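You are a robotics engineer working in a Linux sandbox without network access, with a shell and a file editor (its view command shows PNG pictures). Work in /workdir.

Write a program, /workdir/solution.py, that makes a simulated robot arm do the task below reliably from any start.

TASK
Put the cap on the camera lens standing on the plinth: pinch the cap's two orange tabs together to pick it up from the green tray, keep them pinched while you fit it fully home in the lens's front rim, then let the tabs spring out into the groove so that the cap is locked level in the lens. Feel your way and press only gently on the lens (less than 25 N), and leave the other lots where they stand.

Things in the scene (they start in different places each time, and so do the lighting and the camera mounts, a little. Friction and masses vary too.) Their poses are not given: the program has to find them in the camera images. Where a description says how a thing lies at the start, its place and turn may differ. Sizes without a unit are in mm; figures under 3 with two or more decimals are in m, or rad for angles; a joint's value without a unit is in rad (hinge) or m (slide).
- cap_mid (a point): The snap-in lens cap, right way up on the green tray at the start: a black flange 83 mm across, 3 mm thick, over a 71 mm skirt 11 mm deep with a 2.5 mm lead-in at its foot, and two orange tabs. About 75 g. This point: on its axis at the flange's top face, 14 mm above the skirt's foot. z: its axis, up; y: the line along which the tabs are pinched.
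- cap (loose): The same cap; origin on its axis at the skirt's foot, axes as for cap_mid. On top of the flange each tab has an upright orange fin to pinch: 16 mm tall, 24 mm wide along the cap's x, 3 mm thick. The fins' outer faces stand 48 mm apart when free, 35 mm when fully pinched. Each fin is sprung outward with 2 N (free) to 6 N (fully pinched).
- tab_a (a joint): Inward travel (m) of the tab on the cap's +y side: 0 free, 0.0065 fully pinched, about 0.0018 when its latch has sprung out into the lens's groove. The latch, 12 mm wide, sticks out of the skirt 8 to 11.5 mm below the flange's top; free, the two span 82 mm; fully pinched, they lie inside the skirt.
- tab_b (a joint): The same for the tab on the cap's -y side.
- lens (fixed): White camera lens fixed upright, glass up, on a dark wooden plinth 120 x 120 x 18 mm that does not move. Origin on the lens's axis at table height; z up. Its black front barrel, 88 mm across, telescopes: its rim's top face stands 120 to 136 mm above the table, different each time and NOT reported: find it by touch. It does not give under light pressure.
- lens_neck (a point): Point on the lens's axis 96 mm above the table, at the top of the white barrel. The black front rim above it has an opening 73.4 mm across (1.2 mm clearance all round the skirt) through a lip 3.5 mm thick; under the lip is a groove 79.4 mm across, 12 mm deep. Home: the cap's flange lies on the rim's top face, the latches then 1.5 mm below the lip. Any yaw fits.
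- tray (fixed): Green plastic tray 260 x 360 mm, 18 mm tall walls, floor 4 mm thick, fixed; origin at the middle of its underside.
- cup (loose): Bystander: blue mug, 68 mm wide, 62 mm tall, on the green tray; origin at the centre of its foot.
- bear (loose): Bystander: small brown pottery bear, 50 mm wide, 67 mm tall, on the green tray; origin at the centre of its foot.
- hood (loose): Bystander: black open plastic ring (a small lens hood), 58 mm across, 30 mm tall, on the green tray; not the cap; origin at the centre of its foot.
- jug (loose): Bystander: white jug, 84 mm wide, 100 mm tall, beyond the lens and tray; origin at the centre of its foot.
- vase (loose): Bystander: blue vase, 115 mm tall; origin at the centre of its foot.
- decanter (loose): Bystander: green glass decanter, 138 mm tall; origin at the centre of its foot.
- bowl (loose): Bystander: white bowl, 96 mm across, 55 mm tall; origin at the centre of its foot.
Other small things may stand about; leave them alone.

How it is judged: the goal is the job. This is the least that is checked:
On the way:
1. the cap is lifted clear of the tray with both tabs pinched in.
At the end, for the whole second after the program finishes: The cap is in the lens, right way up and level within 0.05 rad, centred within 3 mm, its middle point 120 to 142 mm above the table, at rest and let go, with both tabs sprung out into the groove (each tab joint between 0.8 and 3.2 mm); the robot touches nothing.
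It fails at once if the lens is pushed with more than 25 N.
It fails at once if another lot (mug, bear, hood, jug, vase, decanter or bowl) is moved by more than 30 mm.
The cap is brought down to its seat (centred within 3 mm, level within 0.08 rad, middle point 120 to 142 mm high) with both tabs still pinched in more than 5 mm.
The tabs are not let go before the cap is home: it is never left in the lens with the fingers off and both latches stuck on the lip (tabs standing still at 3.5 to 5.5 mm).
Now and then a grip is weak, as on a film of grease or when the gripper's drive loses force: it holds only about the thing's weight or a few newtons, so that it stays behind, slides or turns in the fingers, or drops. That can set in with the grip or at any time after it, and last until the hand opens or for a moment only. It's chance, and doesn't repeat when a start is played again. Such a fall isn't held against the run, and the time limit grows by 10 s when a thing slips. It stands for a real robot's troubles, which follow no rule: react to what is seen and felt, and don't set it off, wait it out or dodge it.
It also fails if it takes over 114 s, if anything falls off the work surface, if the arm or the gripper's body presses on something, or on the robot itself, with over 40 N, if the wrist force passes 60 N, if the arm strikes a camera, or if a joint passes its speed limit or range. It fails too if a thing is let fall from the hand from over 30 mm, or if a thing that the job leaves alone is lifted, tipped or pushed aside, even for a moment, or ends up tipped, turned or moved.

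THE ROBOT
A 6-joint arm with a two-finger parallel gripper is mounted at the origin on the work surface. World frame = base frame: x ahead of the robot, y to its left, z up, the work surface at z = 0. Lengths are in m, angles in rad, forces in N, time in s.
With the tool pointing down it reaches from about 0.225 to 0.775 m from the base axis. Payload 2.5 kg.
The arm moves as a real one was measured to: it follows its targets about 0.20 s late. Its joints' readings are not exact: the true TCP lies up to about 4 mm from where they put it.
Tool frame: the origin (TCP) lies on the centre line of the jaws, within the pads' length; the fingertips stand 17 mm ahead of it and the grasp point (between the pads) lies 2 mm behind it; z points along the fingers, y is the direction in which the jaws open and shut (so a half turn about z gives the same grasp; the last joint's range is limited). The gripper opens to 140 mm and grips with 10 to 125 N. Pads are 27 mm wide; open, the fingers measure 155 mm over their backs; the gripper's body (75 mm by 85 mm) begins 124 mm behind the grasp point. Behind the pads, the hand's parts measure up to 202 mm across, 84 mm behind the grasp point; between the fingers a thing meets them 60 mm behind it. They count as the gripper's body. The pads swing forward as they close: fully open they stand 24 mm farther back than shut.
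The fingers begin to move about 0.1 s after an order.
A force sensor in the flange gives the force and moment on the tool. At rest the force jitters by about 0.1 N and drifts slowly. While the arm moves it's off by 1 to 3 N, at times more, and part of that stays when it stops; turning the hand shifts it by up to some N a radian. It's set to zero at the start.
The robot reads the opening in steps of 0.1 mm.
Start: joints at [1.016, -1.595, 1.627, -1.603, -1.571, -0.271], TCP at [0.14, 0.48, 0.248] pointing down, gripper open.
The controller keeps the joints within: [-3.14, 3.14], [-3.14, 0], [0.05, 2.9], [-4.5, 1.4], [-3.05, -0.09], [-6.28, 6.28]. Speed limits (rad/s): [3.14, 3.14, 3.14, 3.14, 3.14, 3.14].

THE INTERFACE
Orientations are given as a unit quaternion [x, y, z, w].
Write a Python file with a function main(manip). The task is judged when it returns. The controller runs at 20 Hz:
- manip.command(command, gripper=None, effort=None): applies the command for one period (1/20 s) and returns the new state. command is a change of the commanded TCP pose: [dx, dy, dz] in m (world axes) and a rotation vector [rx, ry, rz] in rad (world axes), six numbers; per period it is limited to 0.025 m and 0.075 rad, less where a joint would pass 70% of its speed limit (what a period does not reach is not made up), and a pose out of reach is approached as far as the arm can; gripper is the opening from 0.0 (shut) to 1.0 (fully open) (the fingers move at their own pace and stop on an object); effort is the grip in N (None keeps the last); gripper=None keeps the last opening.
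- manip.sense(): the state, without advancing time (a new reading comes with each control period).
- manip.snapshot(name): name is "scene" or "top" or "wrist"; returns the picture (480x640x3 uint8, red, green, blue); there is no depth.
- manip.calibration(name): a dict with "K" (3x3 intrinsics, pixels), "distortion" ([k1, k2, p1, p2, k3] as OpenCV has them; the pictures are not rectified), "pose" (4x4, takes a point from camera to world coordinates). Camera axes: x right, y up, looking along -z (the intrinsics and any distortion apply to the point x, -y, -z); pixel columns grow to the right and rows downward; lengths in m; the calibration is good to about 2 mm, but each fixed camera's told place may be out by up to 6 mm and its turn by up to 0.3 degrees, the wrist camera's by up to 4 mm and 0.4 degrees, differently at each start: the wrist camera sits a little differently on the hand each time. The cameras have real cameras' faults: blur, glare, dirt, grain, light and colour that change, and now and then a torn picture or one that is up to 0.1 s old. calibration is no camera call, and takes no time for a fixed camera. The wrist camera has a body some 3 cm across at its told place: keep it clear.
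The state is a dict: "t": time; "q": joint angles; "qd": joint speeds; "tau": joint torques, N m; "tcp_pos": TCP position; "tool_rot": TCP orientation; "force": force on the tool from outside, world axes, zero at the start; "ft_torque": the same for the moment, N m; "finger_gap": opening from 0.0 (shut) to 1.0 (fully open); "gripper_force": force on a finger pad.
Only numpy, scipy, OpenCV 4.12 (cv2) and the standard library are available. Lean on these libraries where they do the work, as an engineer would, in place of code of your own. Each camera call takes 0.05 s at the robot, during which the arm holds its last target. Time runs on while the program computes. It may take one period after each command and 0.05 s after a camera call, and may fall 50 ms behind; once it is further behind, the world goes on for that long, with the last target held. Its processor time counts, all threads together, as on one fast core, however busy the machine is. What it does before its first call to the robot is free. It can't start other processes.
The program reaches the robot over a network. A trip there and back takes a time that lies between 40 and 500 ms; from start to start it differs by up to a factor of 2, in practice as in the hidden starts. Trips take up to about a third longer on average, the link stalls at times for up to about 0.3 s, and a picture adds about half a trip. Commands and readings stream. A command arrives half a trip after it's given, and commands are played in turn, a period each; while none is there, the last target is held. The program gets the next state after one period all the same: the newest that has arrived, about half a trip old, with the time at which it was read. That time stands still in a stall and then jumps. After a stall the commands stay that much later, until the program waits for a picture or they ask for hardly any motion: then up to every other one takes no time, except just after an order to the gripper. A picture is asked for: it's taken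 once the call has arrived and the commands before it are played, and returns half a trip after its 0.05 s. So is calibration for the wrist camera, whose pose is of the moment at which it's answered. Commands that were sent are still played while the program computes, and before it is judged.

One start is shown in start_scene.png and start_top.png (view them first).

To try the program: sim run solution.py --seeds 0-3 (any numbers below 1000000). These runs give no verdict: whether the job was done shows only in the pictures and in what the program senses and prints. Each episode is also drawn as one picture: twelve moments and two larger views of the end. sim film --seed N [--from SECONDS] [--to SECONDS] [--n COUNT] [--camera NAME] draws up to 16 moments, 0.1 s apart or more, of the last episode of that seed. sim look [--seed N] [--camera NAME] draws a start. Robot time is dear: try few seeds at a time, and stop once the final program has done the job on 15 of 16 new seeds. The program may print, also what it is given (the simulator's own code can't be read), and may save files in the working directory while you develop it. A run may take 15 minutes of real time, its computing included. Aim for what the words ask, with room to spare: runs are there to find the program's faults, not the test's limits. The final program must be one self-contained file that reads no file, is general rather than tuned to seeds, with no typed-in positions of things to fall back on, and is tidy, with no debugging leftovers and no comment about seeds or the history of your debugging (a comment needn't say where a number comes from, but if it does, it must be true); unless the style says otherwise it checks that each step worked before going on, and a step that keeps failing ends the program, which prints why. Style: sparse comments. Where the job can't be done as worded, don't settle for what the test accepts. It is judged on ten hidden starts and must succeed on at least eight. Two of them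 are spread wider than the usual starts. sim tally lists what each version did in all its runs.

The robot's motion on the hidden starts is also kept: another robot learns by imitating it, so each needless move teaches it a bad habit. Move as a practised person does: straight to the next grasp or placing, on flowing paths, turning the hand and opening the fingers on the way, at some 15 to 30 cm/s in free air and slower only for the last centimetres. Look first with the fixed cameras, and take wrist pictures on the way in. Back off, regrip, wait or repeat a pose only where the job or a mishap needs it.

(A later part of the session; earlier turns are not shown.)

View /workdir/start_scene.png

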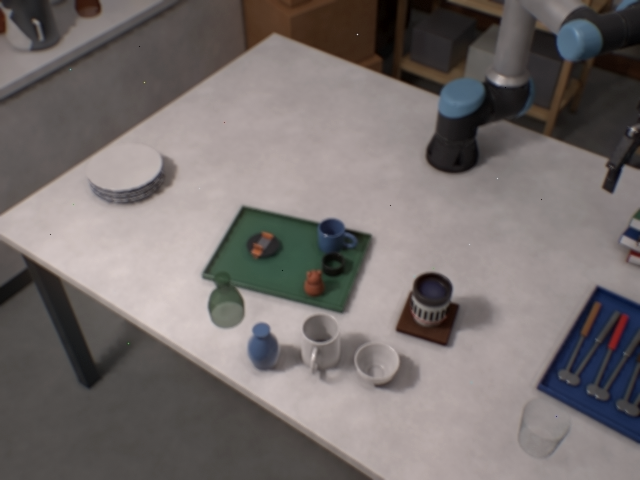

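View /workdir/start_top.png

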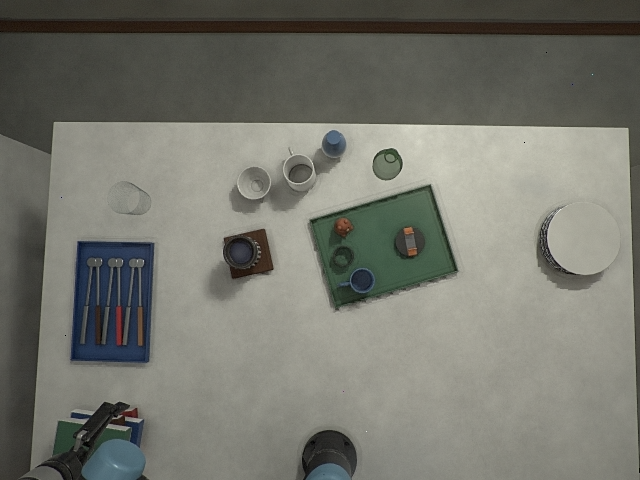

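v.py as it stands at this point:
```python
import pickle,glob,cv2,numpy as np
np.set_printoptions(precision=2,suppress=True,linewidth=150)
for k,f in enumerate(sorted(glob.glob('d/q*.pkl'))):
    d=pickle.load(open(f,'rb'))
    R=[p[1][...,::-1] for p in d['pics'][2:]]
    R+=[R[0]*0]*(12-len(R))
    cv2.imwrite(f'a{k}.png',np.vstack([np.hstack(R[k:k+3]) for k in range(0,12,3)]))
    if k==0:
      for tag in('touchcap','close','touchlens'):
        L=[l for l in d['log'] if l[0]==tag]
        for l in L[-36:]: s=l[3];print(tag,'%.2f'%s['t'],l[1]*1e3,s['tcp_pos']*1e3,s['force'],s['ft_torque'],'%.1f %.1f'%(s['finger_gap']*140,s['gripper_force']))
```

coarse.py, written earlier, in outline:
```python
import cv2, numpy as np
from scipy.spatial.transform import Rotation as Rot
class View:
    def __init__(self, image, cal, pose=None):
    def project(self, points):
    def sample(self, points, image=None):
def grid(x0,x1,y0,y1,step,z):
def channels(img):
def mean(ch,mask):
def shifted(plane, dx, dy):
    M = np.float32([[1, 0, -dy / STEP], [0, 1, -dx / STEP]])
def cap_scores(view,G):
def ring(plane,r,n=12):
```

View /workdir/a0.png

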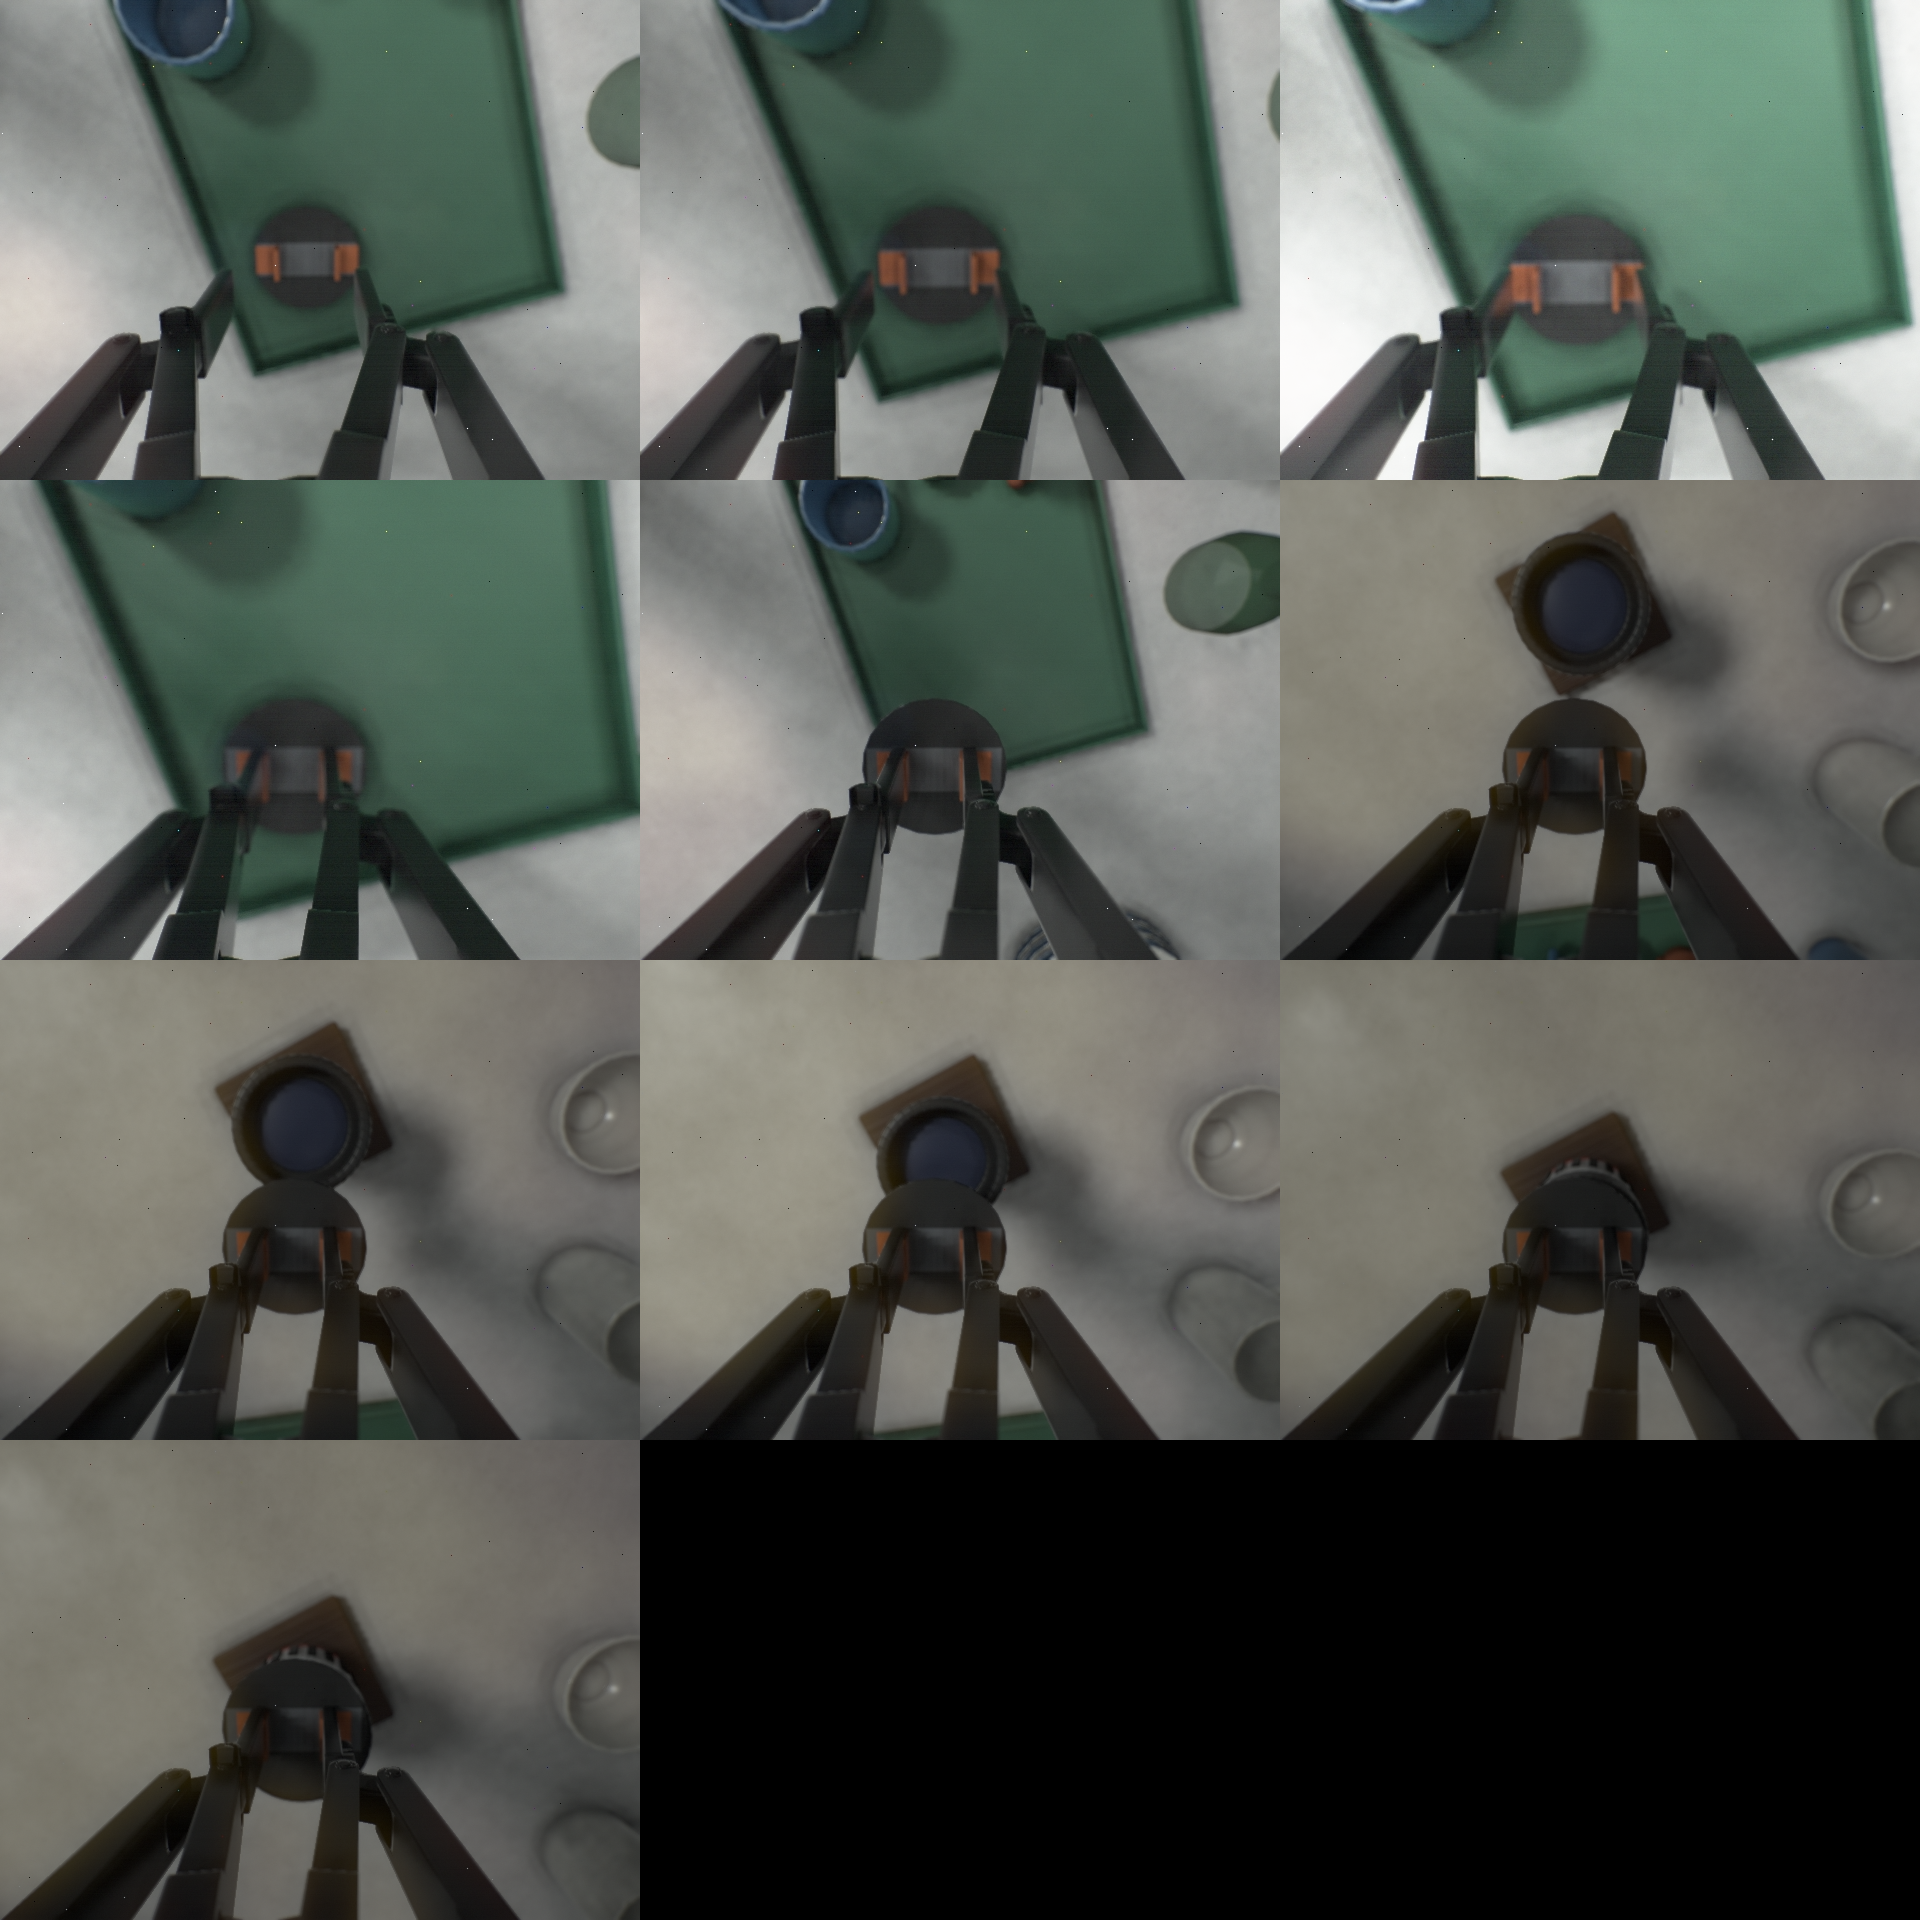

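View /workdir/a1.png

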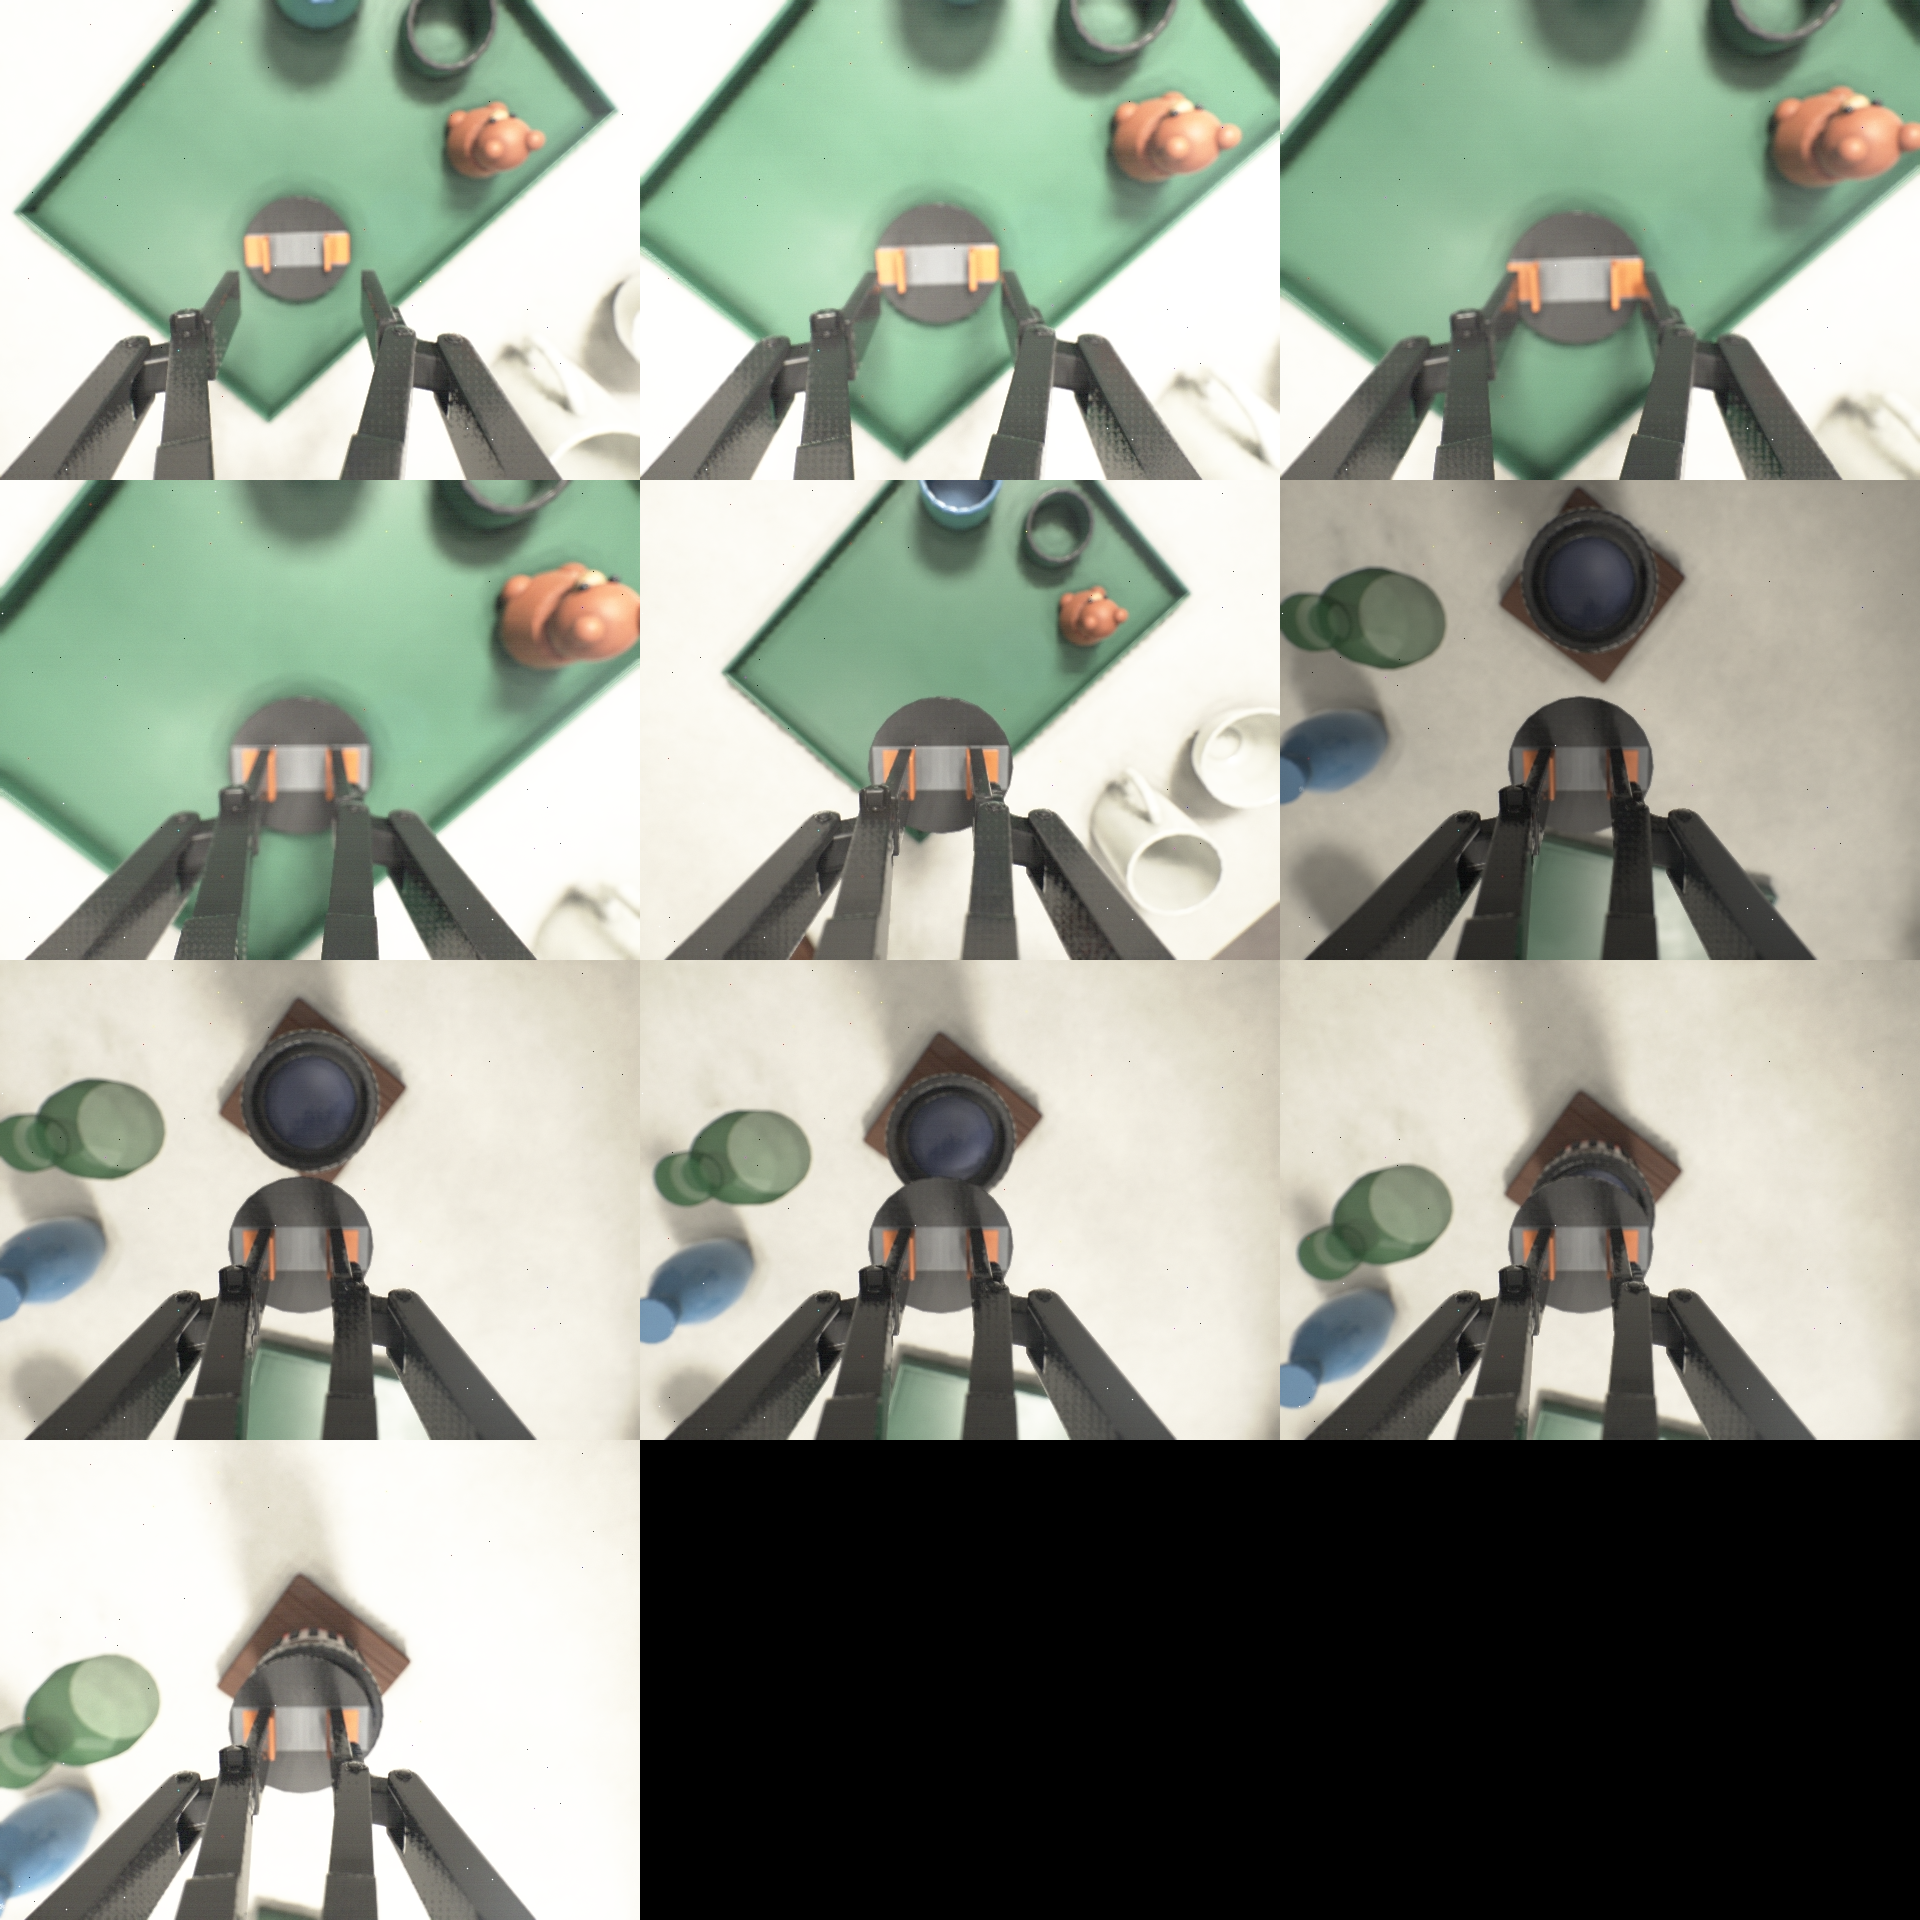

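```bash
cd /workdir; cat > v.py <<'E'
import pickle,glob,cv2,numpy as np
R=[]
for k,f in enumerate(sorted(glob.glob('d/q*.pkl'))):
    d=pickle.load(open(f,'rb')); P={p[0]:p for p in d['pics']}
    def cr(t,x,y):
        a=P[t][1][y-95:y+95,x-95:x+95,::-1].astype(np.float32); a=(a/np.percentile(a,90)).clip(0,1)**.6*255
        return cv2.resize(a.astype(np.uint8),None,fx=3.4,fy=3.4,interpolation=cv2.INTER_CUBIC)
    R.append(np.hstack([cr('cap120',305,255),cr('l100',305,[125,100][k]),cr('l100',298,285)]))
cv2.imwrite('a.png',np.vstack(R))
E
python3 v.py
```

View /workdir/a.png

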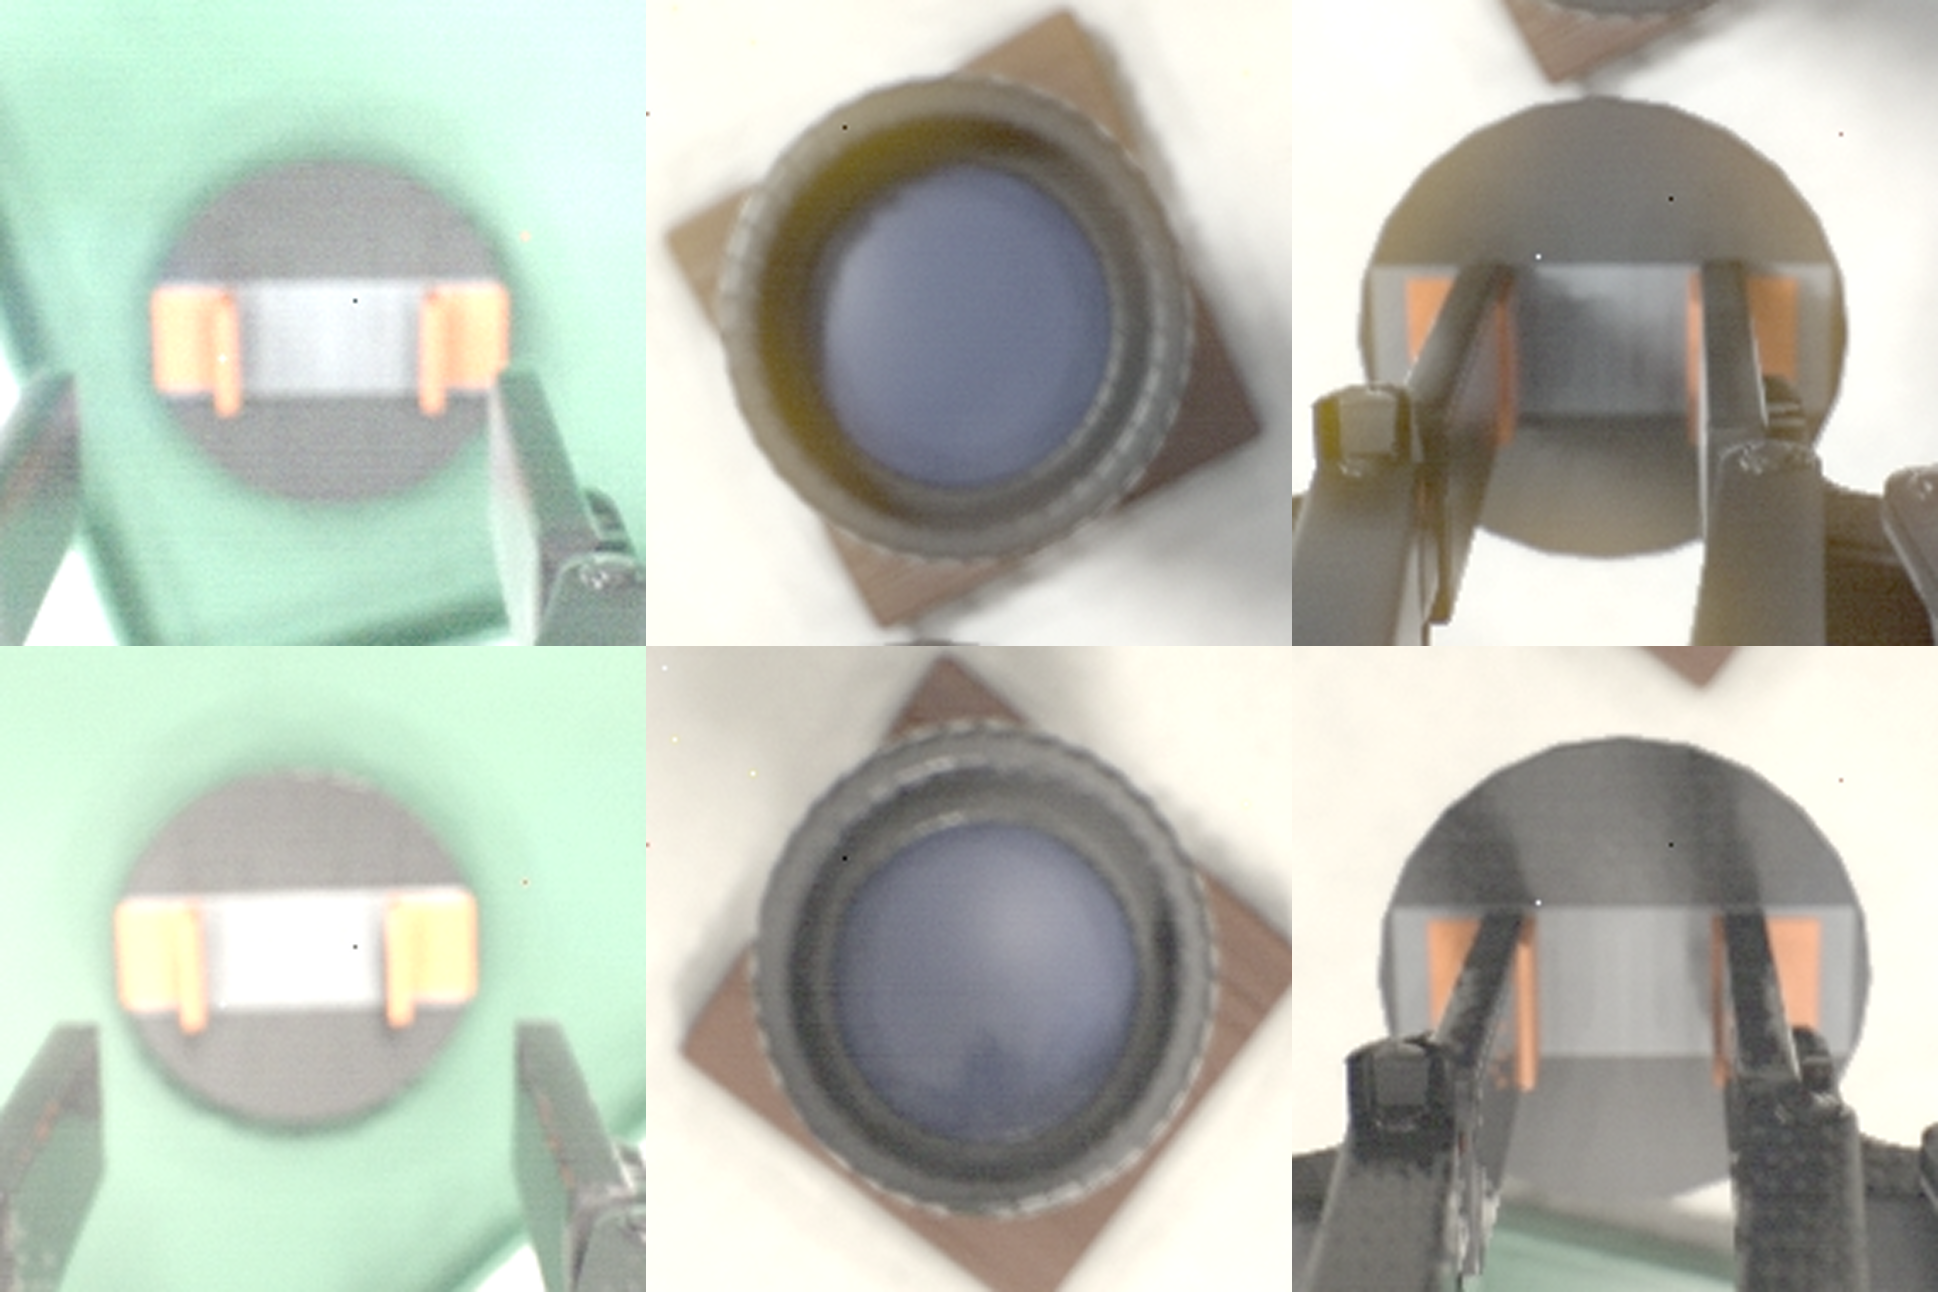

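```bash
cd /workdir; cat > fine.py <<'E'
from coarse import *
from scipy.optimize import least_squares
def chans(image):
    r,g,b=cv2.split(cv2.GaussianBlur(cv2.medianBlur(image,3).astype(np.float32),(0,0),1.0)+4)
    s=r+g+b
    return np.log(s),(r-g)/s,(b-(r+g)/2)/s
def edges(view,ch,pts,nrm,reach):
    off=np.arange(-reach-.0005,reach+.00051,.00025)
    prof=view.sample(pts[:,None]+off[:,None]*nrm[:,None],ch)
    g=prof[:,4:]-prof[:,:-4]; off=off[2:-2]
    k=g.argmax(1); top=g.max(1)
    w=(g-.6*top[:,None]).clip(0)*(abs(off-off[k][:,None])<.0016)
    at=(w@off)/(w.sum(1)+1e-9)
    top=np.where((k>0)&(k<len(off)-1),top,0).clip(0)
    return pts+at[:,None]*nrm, top
def circ(n,a0=0,a1=2*np.pi):
    a=np.linspace(a0,a1,n,endpoint=False);return np.c_[np.cos(a),np.sin(a),0*a]
def fitc(view,ch,c,r,reaches=(.006,.003,.002)):
    C=circ(90)
    for reach in reaches:
        p,w=edges(view,ch,c+r*C,C,reach); d=p-view.origin; w=np.sqrt(np.minimum(w/np.median(w),1))
        def res(c):
            q=view.origin+d*((c[2]-view.origin[2])/d[:,2:]); return (np.linalg.norm(q-c,axis=1)-r)*1e3
        c=least_squares(lambda c:res(c)*w,c,loss='cauchy',f_scale=.4).x
    return c,np.mean((abs(res(c))<.6)&(w>0))
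E
cat > v.py <<'E'
from fine import *
import pickle,glob
np.set_printoptions(precision=1,suppress=True,linewidth=150)
R=[]
for k,f in enumerate(sorted(glob.glob('d/q*.pkl'))):
    d=pickle.load(open(f,'rb')); P={p[0]:p for p in d['pics']}
    for t in('l100','l75','l50'):
        v=View(P[t][1],P[t][2]); lum,red,blue=chans(v.image)
        c=P['l0'][3]['tcp_pos']; G=grid(c[0]-.07,c[0]+.07,c[1]-.07,c[1]+.07,.001,.11)
        b=v.sample(G,blue); K=np.hypot(*np.mgrid[-35:36,-35:36]); S=mean(b,(K<27)&(K>18))-mean(b,(K>30)&(K<35))
        c=G[np.unravel_index(S.argmax(),S.shape)]
        g,q=fitc(v,-blue,c,.029); 
        l,q2=fitc(v,lum,np.r_[g[:2],[.136,.126][k]],.0367,(.003,.002,.002))
        print(t,g*1e3,q,l*1e3,q2, v.origin*1e3)
        pol=v.sample(np.r_[g[:2],[.136,.126][k]]+np.arange(.02,.052,.0001)[:,None,None]*circ(640)[None])
        R.append(((pol[...,::-1]/np.percentile(pol,85)).clip(0,1)*255).astype(np.uint8))
    C=P['held'][3]['tcp_pos']
    for t in('cap120','cap75','cap46'):
        v=View(P[t][1],P[t][2]); lum,red,blue=chans(v.image)
        print(t,[ (x[0]*1e3,round(x[1],2)) for x in (fitc(v,ch,np.r_[C[:2],.018],.0413) for ch in(lum,-red))])
    for t in('held','lifted','l100','l75','l50','l0','on'):
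        v=View(P[t][1],P[t][2]); lum,red,blue=chans(v.image);s=P[t][3]
        c,q=fitc(v,lum,s['tcp_pos']-[0,0,.017],.0413);print(t,Rot.from_quat(s['tool_rot']).inv().apply(c-s['tcp_pos'])*1e3,q)
cv2.imwrite('a.png',np.vstack([np.hstack(R[:3]),np.hstack(R[3:])]))
E
python3 v.py
```

View /workdir/a.png

```text
l100 [522.3 270.2 123.4] 0.9333333333333333 [521.6 270.6 128.6] 0.9111111111111111 [532.  267.8 405.6]
l75 [522.5 271.3 123.7] 0.8888888888888888 [521.8 270.7 127.9] 0.8111111111111111 [532.6 292.8 395.6]
l50 [522.8 272.5 122. ] 0.6777777777777778 [522.1 270.7 129.1] 0.6 [533.3 317.8 405.6]
cap120 [(array([ 506.9, -314.8,   37.4]), np.float64(0.44)), (array([ 504.6, -323.1,    9.3]), np.float64(0.88))]
cap75 [(array([ 507.5, -315.2,   30.5]), np.float64(0.44)), (array([ 504.9, -323.1,   10.8]), np.float64(0.84))]
cap46 [(array([ 507.5, -319.2,   20.6]), np.float64(0.42)), (array([ 505.1, -322.8,   11.5]), np.float64(0.77))]
held [-0.4  0.4 15.7] 0.3
lifted [-3.2 -2.3 23. ] 0.7666666666666667
l100 [-3.3 -2.5 23.7] 0.8222222222222222
l75 [-3.5 -2.5 23.9] 0.6666666666666666
l50 [-3.3 -2.5 23.6] 0.5666666666666667
l0 [-3.4 -2.5 23.9] 0.5111111111111111
on [-1.6 -0.6 13.2] 0.4666666666666667
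l100 [ 570.4 -283.   118.8] 0.9666666666666667 [ 570.6 -283.2  121.7] 0.8111111111111111 [ 563.2 -268.   405.6]
l75 [ 570.2 -284.1  118.8] 0.9555555555555556 [ 570.2 -283.5  121.3] 0.8111111111111111 [ 567.4 -292.7  395.6]
l50 [ 570.  -285.1  119. ] 0.8777777777777778 [ 570.1 -283.7  121.7] 0.7444444444444445 [ 571.7 -317.3  405.6]
cap120 [(array([507.3, 101.6,  26.1]), np.float64(0.56)), (array([508.5, 100.4,  12.8]), np.float64(0.88))]
cap75 [(array([507.8, 101.9,  24.1]), np.float64(0.5)), (array([508.7, 100.7,  14.3]), np.float64(0.82))]
cap46 [(array([507.9, 101.8,  22. ]), np.float64(0.51)), (array([508.8, 101. ,  14.5]), np.float64(0.77))]
held [-0.3  1.2 12.6] 0.5
lifted [-2.1  1.  22.7] 0.6888888888888889
l100 [-2.2  1.2 23.2] 0.7555555555555555
l75 [-2.2  1.2 23.2] 0.7666666666666667
l50 [-2.2  1.2 23.1] 0.6444444444444445
l0 [-2.4  1.1 23.5] 0.5444444444444444
on [ 1.7  2.7 16.3] 0.45555555555555555
```

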